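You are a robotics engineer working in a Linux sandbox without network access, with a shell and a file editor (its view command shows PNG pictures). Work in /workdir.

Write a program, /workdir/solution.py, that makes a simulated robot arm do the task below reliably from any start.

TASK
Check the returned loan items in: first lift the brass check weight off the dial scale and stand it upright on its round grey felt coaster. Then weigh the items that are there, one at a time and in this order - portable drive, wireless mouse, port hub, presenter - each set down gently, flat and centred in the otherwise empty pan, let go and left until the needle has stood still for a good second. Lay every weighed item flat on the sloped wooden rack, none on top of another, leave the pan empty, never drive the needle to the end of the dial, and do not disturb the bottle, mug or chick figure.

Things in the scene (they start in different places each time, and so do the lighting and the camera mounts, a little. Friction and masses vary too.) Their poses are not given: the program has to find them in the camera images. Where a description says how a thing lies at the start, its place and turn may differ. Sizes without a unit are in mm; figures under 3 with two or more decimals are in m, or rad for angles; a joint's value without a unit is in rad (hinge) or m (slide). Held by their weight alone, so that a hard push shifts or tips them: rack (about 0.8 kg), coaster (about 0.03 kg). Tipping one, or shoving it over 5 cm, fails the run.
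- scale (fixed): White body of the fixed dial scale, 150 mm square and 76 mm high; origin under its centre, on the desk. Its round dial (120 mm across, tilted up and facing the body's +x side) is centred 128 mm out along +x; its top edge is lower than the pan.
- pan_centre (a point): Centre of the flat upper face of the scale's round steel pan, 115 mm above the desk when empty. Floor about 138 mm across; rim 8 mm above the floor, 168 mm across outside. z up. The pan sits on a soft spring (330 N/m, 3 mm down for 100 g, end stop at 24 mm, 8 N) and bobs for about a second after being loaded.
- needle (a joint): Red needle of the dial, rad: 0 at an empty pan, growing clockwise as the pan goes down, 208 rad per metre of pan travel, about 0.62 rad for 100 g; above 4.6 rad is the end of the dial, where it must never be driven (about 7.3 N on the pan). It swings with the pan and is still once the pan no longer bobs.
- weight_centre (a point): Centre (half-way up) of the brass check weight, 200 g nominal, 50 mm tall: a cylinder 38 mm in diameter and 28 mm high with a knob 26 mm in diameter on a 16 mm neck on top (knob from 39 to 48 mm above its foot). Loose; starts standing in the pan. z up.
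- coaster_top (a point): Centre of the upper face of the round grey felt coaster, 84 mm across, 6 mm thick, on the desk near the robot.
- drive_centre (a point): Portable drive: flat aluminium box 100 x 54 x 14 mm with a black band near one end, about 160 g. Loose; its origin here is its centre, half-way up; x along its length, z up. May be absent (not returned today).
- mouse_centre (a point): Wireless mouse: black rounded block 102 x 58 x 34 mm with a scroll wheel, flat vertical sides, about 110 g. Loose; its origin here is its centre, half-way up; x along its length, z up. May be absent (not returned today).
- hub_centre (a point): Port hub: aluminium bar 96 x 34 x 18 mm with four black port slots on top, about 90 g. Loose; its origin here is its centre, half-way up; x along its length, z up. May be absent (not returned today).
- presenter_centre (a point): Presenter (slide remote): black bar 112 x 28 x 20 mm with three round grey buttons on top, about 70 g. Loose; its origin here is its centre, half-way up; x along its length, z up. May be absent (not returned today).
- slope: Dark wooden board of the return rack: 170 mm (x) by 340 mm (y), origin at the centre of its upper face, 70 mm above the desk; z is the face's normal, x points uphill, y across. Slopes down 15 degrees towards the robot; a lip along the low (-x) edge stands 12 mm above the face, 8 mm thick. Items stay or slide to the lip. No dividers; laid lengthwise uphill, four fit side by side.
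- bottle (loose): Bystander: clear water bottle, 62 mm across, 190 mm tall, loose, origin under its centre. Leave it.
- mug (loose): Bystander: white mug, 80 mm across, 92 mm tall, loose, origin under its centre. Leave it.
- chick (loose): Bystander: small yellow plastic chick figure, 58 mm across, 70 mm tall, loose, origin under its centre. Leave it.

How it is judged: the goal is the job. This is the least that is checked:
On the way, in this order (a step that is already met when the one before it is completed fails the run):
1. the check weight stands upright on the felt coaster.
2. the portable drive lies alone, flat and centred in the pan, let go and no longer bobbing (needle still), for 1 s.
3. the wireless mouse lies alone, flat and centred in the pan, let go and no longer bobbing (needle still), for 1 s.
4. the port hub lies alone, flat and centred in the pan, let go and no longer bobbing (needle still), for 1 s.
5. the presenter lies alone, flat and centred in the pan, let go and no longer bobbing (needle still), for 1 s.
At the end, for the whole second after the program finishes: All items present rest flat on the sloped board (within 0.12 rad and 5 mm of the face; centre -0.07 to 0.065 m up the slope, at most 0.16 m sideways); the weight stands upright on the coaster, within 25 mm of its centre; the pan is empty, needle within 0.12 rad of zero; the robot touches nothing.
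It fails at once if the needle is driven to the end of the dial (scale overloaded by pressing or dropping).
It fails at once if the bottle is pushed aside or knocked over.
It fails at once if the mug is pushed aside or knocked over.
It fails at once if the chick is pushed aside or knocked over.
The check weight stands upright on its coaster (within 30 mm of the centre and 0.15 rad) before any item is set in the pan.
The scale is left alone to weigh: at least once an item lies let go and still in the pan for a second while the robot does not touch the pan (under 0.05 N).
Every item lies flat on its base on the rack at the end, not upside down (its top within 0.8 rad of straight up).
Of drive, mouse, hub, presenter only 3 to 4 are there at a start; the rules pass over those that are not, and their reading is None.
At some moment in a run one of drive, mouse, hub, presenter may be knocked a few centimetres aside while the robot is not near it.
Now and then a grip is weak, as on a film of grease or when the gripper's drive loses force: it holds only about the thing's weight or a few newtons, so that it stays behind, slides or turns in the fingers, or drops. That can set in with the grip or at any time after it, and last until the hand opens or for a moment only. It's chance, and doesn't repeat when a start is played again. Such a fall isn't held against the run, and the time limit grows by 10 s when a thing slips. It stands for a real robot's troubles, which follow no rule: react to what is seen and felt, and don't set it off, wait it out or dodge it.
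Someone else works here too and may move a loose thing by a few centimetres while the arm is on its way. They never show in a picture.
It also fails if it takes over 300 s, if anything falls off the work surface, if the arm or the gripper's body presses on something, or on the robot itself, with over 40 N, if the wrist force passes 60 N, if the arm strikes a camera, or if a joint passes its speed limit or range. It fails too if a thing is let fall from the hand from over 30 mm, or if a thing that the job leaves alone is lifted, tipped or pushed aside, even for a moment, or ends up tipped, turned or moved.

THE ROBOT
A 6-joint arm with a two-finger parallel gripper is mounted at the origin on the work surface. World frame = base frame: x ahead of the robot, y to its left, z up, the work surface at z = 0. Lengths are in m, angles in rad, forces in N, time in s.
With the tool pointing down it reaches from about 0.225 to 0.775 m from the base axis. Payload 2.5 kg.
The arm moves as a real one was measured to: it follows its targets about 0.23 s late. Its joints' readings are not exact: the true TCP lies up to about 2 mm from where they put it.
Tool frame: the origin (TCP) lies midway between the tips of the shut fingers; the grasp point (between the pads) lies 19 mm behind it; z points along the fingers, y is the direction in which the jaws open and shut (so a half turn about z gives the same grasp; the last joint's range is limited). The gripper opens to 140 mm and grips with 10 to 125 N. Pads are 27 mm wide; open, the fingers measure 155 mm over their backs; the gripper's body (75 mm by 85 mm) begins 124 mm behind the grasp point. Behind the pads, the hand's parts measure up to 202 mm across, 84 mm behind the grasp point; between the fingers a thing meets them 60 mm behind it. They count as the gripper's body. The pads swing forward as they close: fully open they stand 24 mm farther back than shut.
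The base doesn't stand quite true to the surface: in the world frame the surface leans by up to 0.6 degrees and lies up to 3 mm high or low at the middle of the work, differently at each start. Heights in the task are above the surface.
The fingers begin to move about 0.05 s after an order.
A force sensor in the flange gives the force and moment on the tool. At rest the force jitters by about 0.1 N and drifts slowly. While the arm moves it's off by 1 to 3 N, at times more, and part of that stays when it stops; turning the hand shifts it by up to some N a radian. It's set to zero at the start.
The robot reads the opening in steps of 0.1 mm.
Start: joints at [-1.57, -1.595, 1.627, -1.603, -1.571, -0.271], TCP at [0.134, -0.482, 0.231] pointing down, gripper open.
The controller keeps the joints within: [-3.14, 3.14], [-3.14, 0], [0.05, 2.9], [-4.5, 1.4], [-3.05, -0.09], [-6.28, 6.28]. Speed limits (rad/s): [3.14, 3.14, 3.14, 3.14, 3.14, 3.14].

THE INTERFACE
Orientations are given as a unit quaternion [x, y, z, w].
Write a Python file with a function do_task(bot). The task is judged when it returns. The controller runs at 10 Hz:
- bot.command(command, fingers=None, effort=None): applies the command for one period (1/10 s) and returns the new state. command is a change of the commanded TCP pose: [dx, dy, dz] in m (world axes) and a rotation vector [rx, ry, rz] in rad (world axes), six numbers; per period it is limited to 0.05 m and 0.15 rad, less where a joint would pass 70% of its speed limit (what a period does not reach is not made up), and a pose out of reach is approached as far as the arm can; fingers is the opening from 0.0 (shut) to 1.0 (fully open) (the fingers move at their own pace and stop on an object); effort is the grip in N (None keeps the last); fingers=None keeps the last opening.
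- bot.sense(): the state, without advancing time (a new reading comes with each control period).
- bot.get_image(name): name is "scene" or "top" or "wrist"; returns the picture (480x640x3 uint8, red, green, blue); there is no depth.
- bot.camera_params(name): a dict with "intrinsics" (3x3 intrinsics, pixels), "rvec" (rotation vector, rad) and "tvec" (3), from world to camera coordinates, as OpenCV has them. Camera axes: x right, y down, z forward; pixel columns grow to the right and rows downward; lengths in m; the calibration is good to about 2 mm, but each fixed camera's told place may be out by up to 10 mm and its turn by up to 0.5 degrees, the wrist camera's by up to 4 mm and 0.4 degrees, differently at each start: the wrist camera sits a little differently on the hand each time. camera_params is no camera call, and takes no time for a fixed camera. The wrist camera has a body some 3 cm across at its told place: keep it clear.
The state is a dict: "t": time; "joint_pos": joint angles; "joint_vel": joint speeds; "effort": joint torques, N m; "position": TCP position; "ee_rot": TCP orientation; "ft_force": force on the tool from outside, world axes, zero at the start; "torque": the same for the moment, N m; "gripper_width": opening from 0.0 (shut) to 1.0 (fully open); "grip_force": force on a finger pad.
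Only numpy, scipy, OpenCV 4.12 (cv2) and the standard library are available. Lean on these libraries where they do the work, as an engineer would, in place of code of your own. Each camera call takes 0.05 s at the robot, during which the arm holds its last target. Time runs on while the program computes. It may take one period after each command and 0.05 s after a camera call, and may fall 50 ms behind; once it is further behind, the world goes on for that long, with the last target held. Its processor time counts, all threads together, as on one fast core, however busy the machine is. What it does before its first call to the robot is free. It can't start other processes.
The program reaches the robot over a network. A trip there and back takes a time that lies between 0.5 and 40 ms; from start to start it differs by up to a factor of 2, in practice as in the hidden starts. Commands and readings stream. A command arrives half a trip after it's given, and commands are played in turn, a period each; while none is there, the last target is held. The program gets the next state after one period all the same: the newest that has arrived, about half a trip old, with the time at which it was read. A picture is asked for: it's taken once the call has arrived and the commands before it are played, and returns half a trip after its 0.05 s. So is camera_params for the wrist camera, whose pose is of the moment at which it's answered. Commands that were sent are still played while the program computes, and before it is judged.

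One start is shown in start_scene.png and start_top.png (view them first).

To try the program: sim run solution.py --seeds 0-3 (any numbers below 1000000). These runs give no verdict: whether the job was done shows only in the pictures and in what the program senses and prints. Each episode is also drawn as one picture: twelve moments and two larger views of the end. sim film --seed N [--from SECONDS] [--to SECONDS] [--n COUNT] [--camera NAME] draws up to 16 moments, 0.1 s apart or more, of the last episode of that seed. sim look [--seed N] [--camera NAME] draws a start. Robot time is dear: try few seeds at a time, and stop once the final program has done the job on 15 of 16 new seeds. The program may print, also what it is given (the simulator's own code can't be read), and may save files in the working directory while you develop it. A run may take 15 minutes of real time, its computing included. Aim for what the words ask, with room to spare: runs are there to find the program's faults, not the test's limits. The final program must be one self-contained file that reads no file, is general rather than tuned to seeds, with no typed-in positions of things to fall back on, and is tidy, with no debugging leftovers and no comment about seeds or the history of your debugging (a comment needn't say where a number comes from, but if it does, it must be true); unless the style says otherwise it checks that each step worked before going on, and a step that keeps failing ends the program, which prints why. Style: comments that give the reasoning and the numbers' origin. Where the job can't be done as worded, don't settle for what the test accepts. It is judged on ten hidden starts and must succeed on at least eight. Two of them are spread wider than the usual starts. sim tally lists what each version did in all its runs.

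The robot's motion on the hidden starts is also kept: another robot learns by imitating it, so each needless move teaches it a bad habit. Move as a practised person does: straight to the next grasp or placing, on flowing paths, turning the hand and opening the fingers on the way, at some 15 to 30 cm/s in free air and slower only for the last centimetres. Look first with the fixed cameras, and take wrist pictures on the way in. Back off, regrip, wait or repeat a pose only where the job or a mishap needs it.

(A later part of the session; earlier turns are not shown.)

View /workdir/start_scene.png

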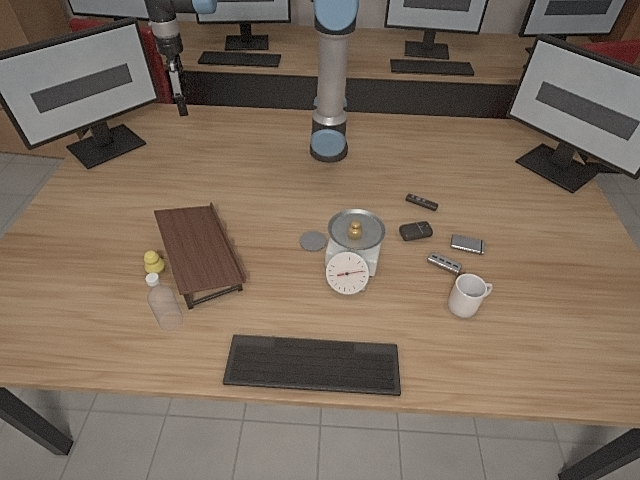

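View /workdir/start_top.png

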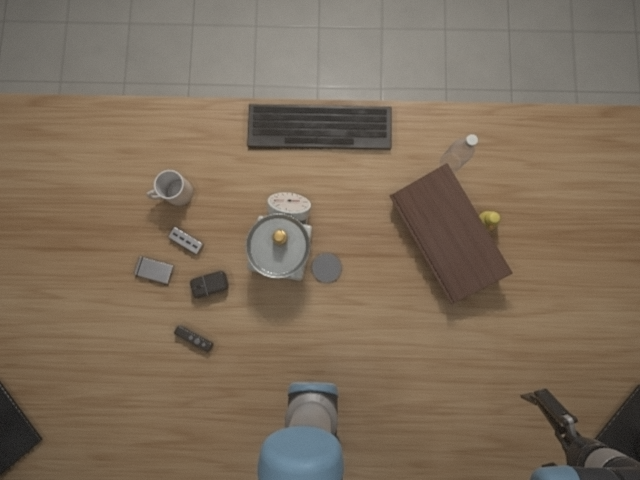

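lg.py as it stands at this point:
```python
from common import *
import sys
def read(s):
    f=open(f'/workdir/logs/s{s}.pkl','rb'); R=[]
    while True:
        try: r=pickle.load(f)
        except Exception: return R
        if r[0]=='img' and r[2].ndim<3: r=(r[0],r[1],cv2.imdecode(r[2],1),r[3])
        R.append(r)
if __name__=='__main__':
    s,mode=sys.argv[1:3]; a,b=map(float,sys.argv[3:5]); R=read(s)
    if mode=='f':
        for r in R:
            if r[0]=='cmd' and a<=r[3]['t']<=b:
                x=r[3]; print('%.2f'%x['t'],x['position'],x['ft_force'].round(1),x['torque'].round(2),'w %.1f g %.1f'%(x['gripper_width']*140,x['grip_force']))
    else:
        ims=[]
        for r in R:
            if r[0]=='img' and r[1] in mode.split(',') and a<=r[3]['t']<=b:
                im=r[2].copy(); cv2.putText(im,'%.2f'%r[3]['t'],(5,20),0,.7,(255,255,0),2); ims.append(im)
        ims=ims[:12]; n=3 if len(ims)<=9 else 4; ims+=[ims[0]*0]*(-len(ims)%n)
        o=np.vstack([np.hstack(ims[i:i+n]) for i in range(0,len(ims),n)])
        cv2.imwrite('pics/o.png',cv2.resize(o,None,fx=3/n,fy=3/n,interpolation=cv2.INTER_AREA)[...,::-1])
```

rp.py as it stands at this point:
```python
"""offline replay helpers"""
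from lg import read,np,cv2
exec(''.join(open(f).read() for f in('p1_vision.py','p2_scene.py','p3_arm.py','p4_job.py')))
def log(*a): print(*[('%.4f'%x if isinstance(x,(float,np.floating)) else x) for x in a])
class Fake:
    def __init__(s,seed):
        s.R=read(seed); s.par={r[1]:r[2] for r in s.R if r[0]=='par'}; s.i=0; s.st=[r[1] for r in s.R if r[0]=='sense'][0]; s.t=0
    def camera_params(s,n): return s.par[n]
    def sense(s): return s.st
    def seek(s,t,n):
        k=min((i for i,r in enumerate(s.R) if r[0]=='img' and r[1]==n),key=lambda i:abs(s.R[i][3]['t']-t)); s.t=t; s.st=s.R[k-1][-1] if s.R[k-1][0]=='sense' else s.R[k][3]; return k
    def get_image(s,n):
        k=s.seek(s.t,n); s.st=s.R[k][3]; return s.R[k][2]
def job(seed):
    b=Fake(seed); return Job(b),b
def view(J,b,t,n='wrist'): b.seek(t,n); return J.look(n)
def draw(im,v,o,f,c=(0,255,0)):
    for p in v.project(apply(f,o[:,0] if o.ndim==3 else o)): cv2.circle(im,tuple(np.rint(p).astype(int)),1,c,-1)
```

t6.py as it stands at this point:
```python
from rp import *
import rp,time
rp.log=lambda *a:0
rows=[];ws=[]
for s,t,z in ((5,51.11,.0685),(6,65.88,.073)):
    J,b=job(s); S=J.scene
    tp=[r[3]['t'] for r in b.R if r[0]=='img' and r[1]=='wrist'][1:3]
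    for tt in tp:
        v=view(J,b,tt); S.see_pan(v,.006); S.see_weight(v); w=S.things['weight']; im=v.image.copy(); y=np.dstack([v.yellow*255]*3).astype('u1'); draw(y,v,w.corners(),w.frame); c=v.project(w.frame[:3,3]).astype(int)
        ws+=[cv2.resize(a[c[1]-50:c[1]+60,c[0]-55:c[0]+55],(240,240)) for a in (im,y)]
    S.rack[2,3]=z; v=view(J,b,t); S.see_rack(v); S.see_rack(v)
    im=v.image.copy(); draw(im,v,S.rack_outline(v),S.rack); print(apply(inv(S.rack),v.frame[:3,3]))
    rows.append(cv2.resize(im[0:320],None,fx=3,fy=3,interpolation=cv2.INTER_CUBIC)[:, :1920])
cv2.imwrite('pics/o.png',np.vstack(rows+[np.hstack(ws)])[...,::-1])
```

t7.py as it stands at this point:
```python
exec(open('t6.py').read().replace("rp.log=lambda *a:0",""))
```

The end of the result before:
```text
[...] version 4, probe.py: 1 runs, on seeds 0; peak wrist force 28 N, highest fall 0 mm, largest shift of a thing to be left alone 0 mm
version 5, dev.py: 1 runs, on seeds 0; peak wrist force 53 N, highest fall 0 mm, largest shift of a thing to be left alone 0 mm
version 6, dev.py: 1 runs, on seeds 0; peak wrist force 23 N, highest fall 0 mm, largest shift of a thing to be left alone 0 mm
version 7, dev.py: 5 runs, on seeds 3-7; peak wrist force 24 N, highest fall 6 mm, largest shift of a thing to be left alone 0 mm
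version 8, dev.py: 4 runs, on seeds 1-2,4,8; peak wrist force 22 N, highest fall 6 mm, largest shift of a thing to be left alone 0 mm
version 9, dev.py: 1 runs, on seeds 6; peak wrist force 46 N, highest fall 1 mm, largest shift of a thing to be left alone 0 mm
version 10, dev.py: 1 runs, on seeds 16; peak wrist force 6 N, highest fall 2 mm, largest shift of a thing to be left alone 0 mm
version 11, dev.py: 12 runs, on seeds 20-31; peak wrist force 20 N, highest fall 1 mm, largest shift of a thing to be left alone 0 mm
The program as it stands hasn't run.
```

```bash
cd /workdir && sed -n 272,366p p2_scene.py
```

```bash
cd /workdir && python3 -c "
from lg import *
R=read(30); ims=[r[2] for r in R if r[0]=='img' and r[1]!='wrist']
cv2.imwrite('pics/o.png',cv2.resize(np.hstack(ims[:2]),None,fx=1.5,fy=1.5)[...,::-1])"; ls pics | tail -40
```

View /workdir/pics/o.png

```text
        return frame, score + 0.1 * (-pale if kind.name in BLACK else pale)

    def find_bottle_and_chick(self, top, front):
        top, front = (view.without(self.solids(but=("rack",))) for view in (top, front))
        yellow, plane = self.area_map(top, top.yellow, CHICK_TALL / 2)
        chick, share = peak_of(disc_mean(yellow, 0.02, self.CELL), plane, self.CELL)
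        if share > 0.3:     # else it is hidden behind something taller, which is kept clear of
            self.bystanders["chick"] = (pose(*chick[:2, 3]), CHICK_R + 0.005, CHICK_TALL)
        # The bottle is clear, but its white cap shows at the same place in both pictures.
        caps = []
        for view in (top, front):
            white = view.grey * np.clip(view.light / view.wood[0] - 0.5, 0, 0.7)
            image, plane = self.area_map(view, white, BOTTLE_TALL)
            caps.append(disc_mean(image, 0.012, self.CELL) - disc_mean(image, 0.032, self.CELL))
        both = np.maximum(caps[0], 0) * (0.05 + np.maximum(cv2.dilate(caps[1], np.ones((9, 9))), 0))
        cap, strength = peak_of(both, plane, self.CELL)
        log("cap", strength)
        if strength < 0.01:
            raise Failure("the bottle is not to be seen")
        self.bystanders["bottle"] = (pose(*cap[:2, 3]), BOTTLE_R + 0.005, BOTTLE_TALL)

    # ---- keeping it up to date ---------------------------------------------------------------

    def learn_height(self, name, frame, height):
        bias, error = SEEN_LOW[name]
        log("height", name, height + bias, self.desk.height(frame))
        if abs(height + bias - self.desk.height(frame)) < 0.008:
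            self.learn_desk(frame, height + bias, error)

    def learn_desk(self, *measurement, **over):
        """Refine the desk's plane, and move up or down with it all that stands on it."""
        before = copy.deepcopy(self.desk)
        self.desk.learn(*measurement, **over)
        for frame in [self.pan, self.scale, self.rack, self.coaster] + [
                thing.frame for thing in self.things.values() if thing.on != "hand"]:
            frame[2, 3] += self.desk.height(frame) - before.height(frame)

    def see_pan(self, view, sunk):
        """Measure the pan, `sunk` m down, from close by, and with it the fixed cameras' error."""
        guess, score = search(view, RIM, self.pan @ pose(z=-sunk), 0.03, 0.002, view.not_desk)
        # Highlights on the rim shift its bright edges; the step in colour stays put.
        found, share = fit(view, RIM, guess, (0.005, 0.005, 0.005, 0, 0, 0), (6, 4, 4), view.warmth)
        log("pan", found[:3, 3], score, share)
        if score < 0.35 or share < 0.3:
            return False
        error = found[:2, 3] - self.pan[:2, 3]
        for frame in [self.pan, self.scale, self.rack, self.coaster, *self.shift.values(),
                      *(thing.frame for thing in self.things.values()),
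                      *(frame for frame, _, _ in self.bystanders.values())]:
            frame[:2, 3] += error
        self.learn_height("pan", found, found[2, 3] + sunk - PAN_HEIGHT)
        return True

    def see_coaster(self, view):
        view = view.without(self.solids(but=("coaster",)))
        guess, score = search(view, COASTER_EDGE, self.coaster, 0.06, 0.002, view.grey, pull=0.05)
        found, share = fit(view, COASTER_EDGE, guess, (0.004, 0.004, 0.004, 0, 0, 0), (5, 4, 4),
                           view.warmth)
        log("coaster", found[:3, 3], score, share)
        if score < 0.45 or share < 0.6:
            return False
        if self.things["weight"].on == "hand" and view.shows(apply(found, COASTER_EDGE[:, 0])) > 0.8:
            self.learn_height("coaster", found, found[2, 3])
        self.coaster = self.desk.under(guess)
        return True

    def rack_outline(self, view):
        """The board's silhouette: a side that faces the camera shows its lower edge."""
        (a, b), eye = RACK_HALF, apply(inv(self.rack), view.frame[:3, 3])
        lip = -a - LIP_THICK
        low, high, left, right = (-BOARD_THICK * facing for facing in
                                  (eye[0] < lip, eye[0] > a, eye[1] > b, eye[1] < -b))
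        low = low or LIP_HIGH
        return np.concatenate([line((-a, -b, right), (a, -b, right), 20),
                               line((a, -b, high), (a, b, high), 30),
                               line((a, b, left), (-a, b, left), 20),
                               line((lip, b, low), (lip, -b, low), 30)])

    def see_rack(self, view, ignore=0.015):
        """Update the rack's pose. A fixed camera is not believed on shifts under `ignore`."""
        view = view.without(self.solids(but=("rack",)))
        # The rack shifts and turns on the desk, so it is sought and fitted in a level frame.
        level = pose(*self.rack[:3, 3], yaw_of(self.rack))
        tilt = inv(level) @ self.rack
        outline = carried(tilt, self.rack_outline(view))
        flat = outline[::2].copy()
        flat[:, 0] = apply(inv(level), view.onto(apply(level, flat[:, 0]), level[2, 3]))
        guess, score = search(view, flat, level, 0.052, 0.004, view.not_desk,
                              np.arange(-6, 7) * 0.03, pull=0.03)
        found, share = fit(view, outline, guess, (0.005, 0.005, 0, 0, 0, 0.03), (6, 3, 2))
        log("rack", "fixed" * view.fixed, (inv(level) @ found)[:2, 3], yaw_of(inv(level) @ found), score, share)
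        if score < 0.42 or share < 0.55:
            return False
        if not view.fixed or apart(found, level) >= ignore:
            self.rack = found @ tilt
```

```text
film_23_0.png
film_24_0.png
film_25_0.png
film_26_0.png
film_31_3.png
film_31_4.png
film_31_5.png
film_31_6.png
film_31_7.png
film_35_1.png
film_35_2.png
film_35_4.png
film_35_8.png
film_36_6.png
film_37_16.png
film_49_20.png
film_49_21.png
film_49_22.png
film_49_23.png
film_49_24.png
film_49_25.png
film_49_26.png
film_49_27.png
film_49_28.png
film_49_29.png
film_49_31.png
look_1.png
m_scene0.png
m_scene1.png
m_top0.png
m_top1.png
o.png
o1.png
part_0_4.png
part_1_7.png
part_2_6.png
w.png
w0.png
w1.png
```

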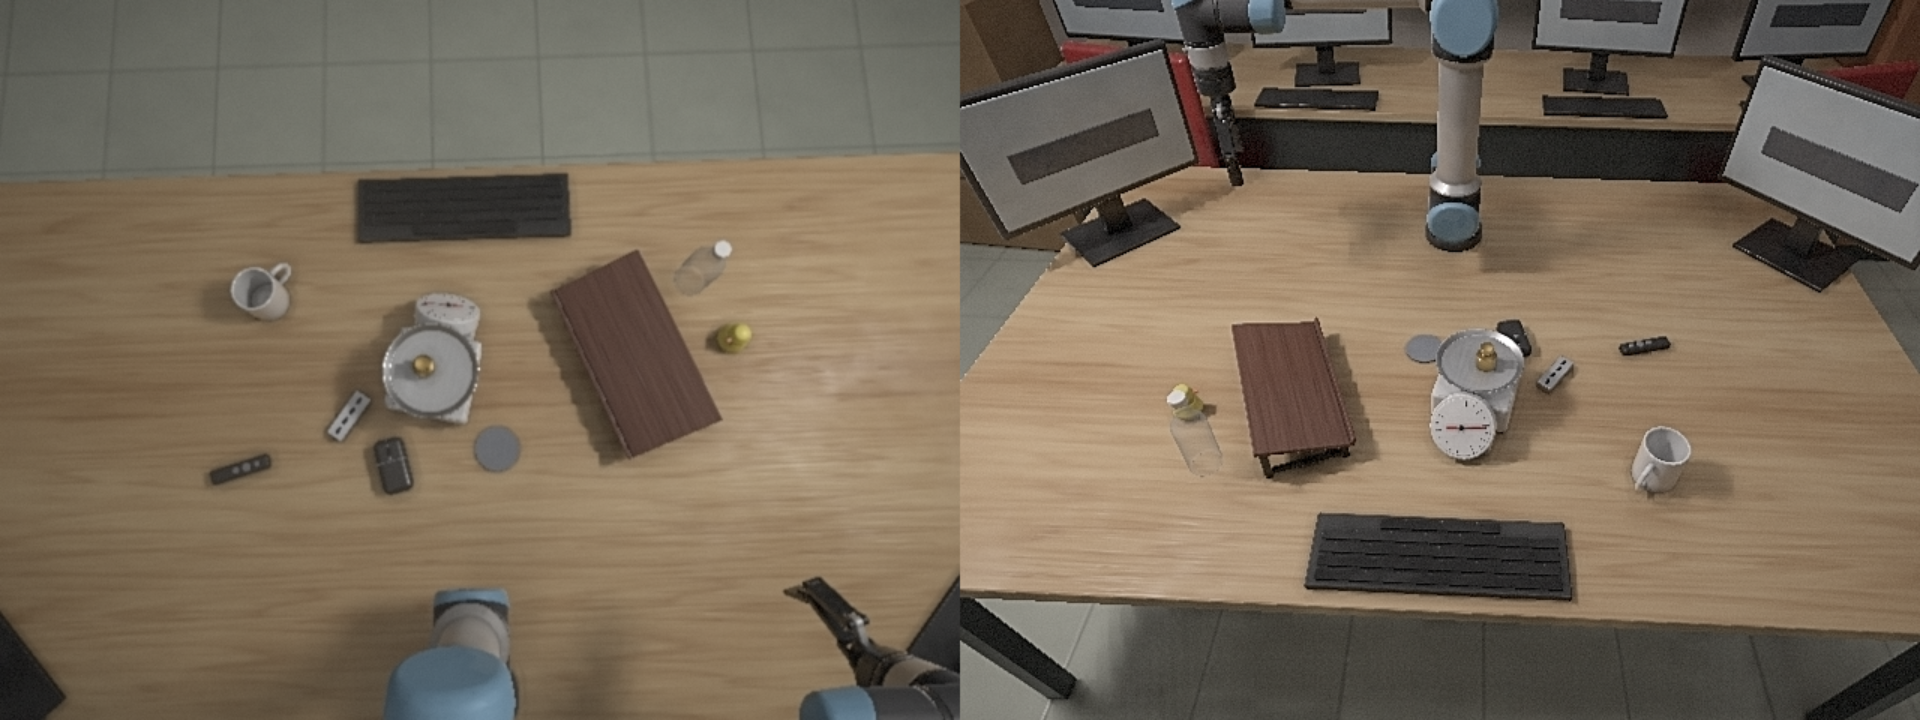

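```bash
cd /workdir && cat > t6.py <<'E'
from rp import *
old=Scene.blobs
def blobs(s,*a):
    r=old(s,*a); print([ (f[:2,3].round(2).tolist()) for f in r]); return r
Scene.blobs=blobs
job(30)
E
python3 t6.py 2>&1 | tail -12; python3 lg.py 24 wrist 40 56
```

View /workdir/pics/o.png

```text
survey [1.06 1.04]
Traceback (most recent call last):
  File "/workdir/t6.py", line 6, in <module>
    job(30)
    ~~~^^^^
  File "/workdir/rp.py", line 15, in job
    b=Fake(seed); return Job(b),b
                         ~~~^^^
  File "<string>", line 1188, in __init__
  File "<string>", line 501, in __init__
  File "<string>", line 639, in find_items
rp.Failure: only 2 items are to be seen, and at least 3 are there
```

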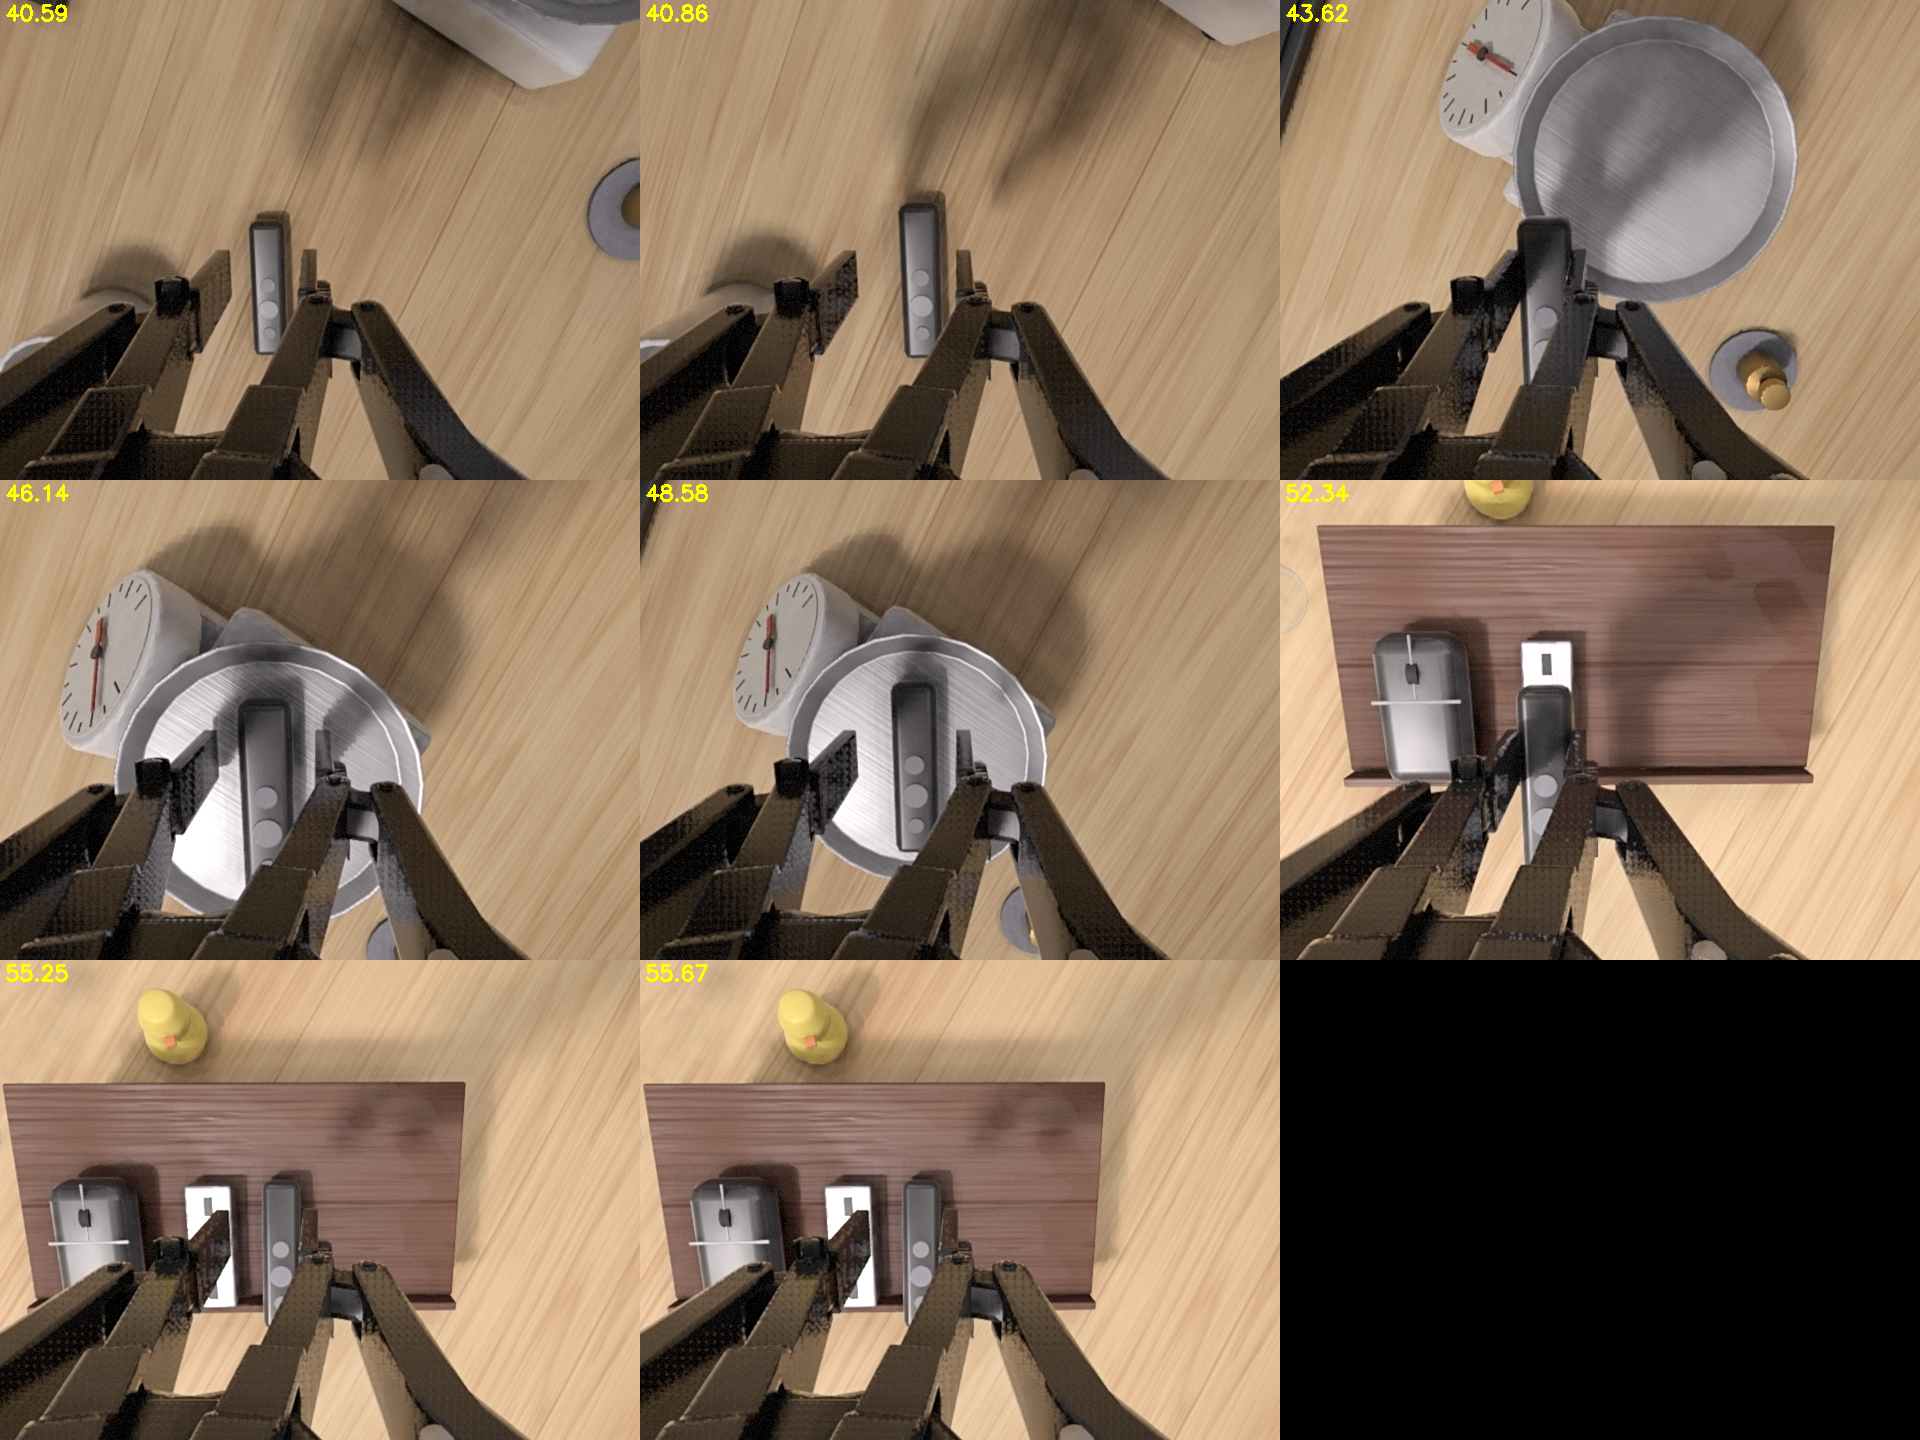

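```bash
cd /workdir && python3 t6.py 2>&1 | grep '^\[\[' ; cat > t7.py <<'E'
from rp import *
import rp
J,b=job(24); S=J.scene
v=view(J,b,3.53); J.look_at(J.weight,v); v=view(J,b,4.09); J.look_at(J.weight,v)
it=S.things['presenter']; ims=[]
for t,on in((40.59,'desk'),(40.86,'desk'),(46.14,'pan'),(48.58,'pan'),(55.25,'rack'),(63.36,'rack')):
    v=view(J,b,t)
    if on!='desk':
        it.on=on; it.frame=S.resting(pose(*S.pan[:3,3],yaw_of(J.pictured)),'pan') if on=='pan' else S.resting(pose(.425,-.39,0,yaw_of(S.rack)),'rack')
    f,s=S.seek_item(v,it,it.frame,on,0.04); print(t,f[:3,3],s)
    im=v.image.copy(); im[v.clear==0]=im[v.clear==0]*.6+60; draw(im,v,it.outline((16,8)),f); draw(im,v,it.marks()[:,0],f,(255,0,0))
    ims.append(cv2.resize(im[180:420,160:400],None,fx=2.5,fy=2.5))
cv2.imwrite('pics/o.png',np.vstack([np.hstack(ims[:3]),np.hstack(ims[3:])])[...,::-1])
E
python3 t7.py
```

View /workdir/pics/o.png

```text
[[0.41, -0.05], [0.71, 0.38], [0.39, 0.12], [0.08, 0.74], [0.97, 0.22], [0.83, 0.16], [0.83, -0.16], [0.96, 0.26]]
[[0.42, -0.06], [0.39, 0.14], [0.87, -0.18], [0.87, 0.17], [0.49, 0.22], [0.91, 0.18], [0.91, -0.18], [0.86, 0.13], [0.87, -0.13], [0.87, 0.01]]
[[0.51, 0.2], [0.47, 0.24], [0.37, 0.13], [0.41, 0.14], [0.79, -0.5], [0.77, 0.36], [0.85, 0.19], [0.85, -0.19], [1.0, -0.07], [1.0, 0.07], [1.0, 0.01], [1.0, 0.11], [0.9, 0.19], [0.9, -0.19]]
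mount [-0.0022 -0.0021 -0.0011] 1.0000
weight fixed [(np.float64(0.33), 'base')] [ 0.0042 -0.0168]
rack fixed [ 0.0035 -0.0036] 0.0040 0.8619 0.9175
survey [1.07 1.02 0.95]
cap 0.2452
pan [0.5638 0.0405 0.1123] 0.5032 0.4561
height pan 0.0036 0.0000
weight  [(np.float64(0.82), 'base')] [-0.0011 -0.0024]
pan [0.5629 0.0394 0.1125] 0.5375 0.5315
height pan 0.0038 0.0030
weight  [(np.float64(0.87), 'base')] [-0.0017 -0.001 ]
40.59 [0.623  0.3424 0.0037] 0.708367645740509
40.86 [0.6227 0.3411 0.0037] 0.7233649492263794
46.14 [0.6031 0.0255 0.1153] 0.4689371883869171
48.58 [0.565  0.0357 0.1153] 0.48222264647483826
55.25 [ 0.4608 -0.3776  0.0659] 0.4993334710597992
63.36 [ 0.4258 -0.3996  0.0663] 0.4561258852481842
```

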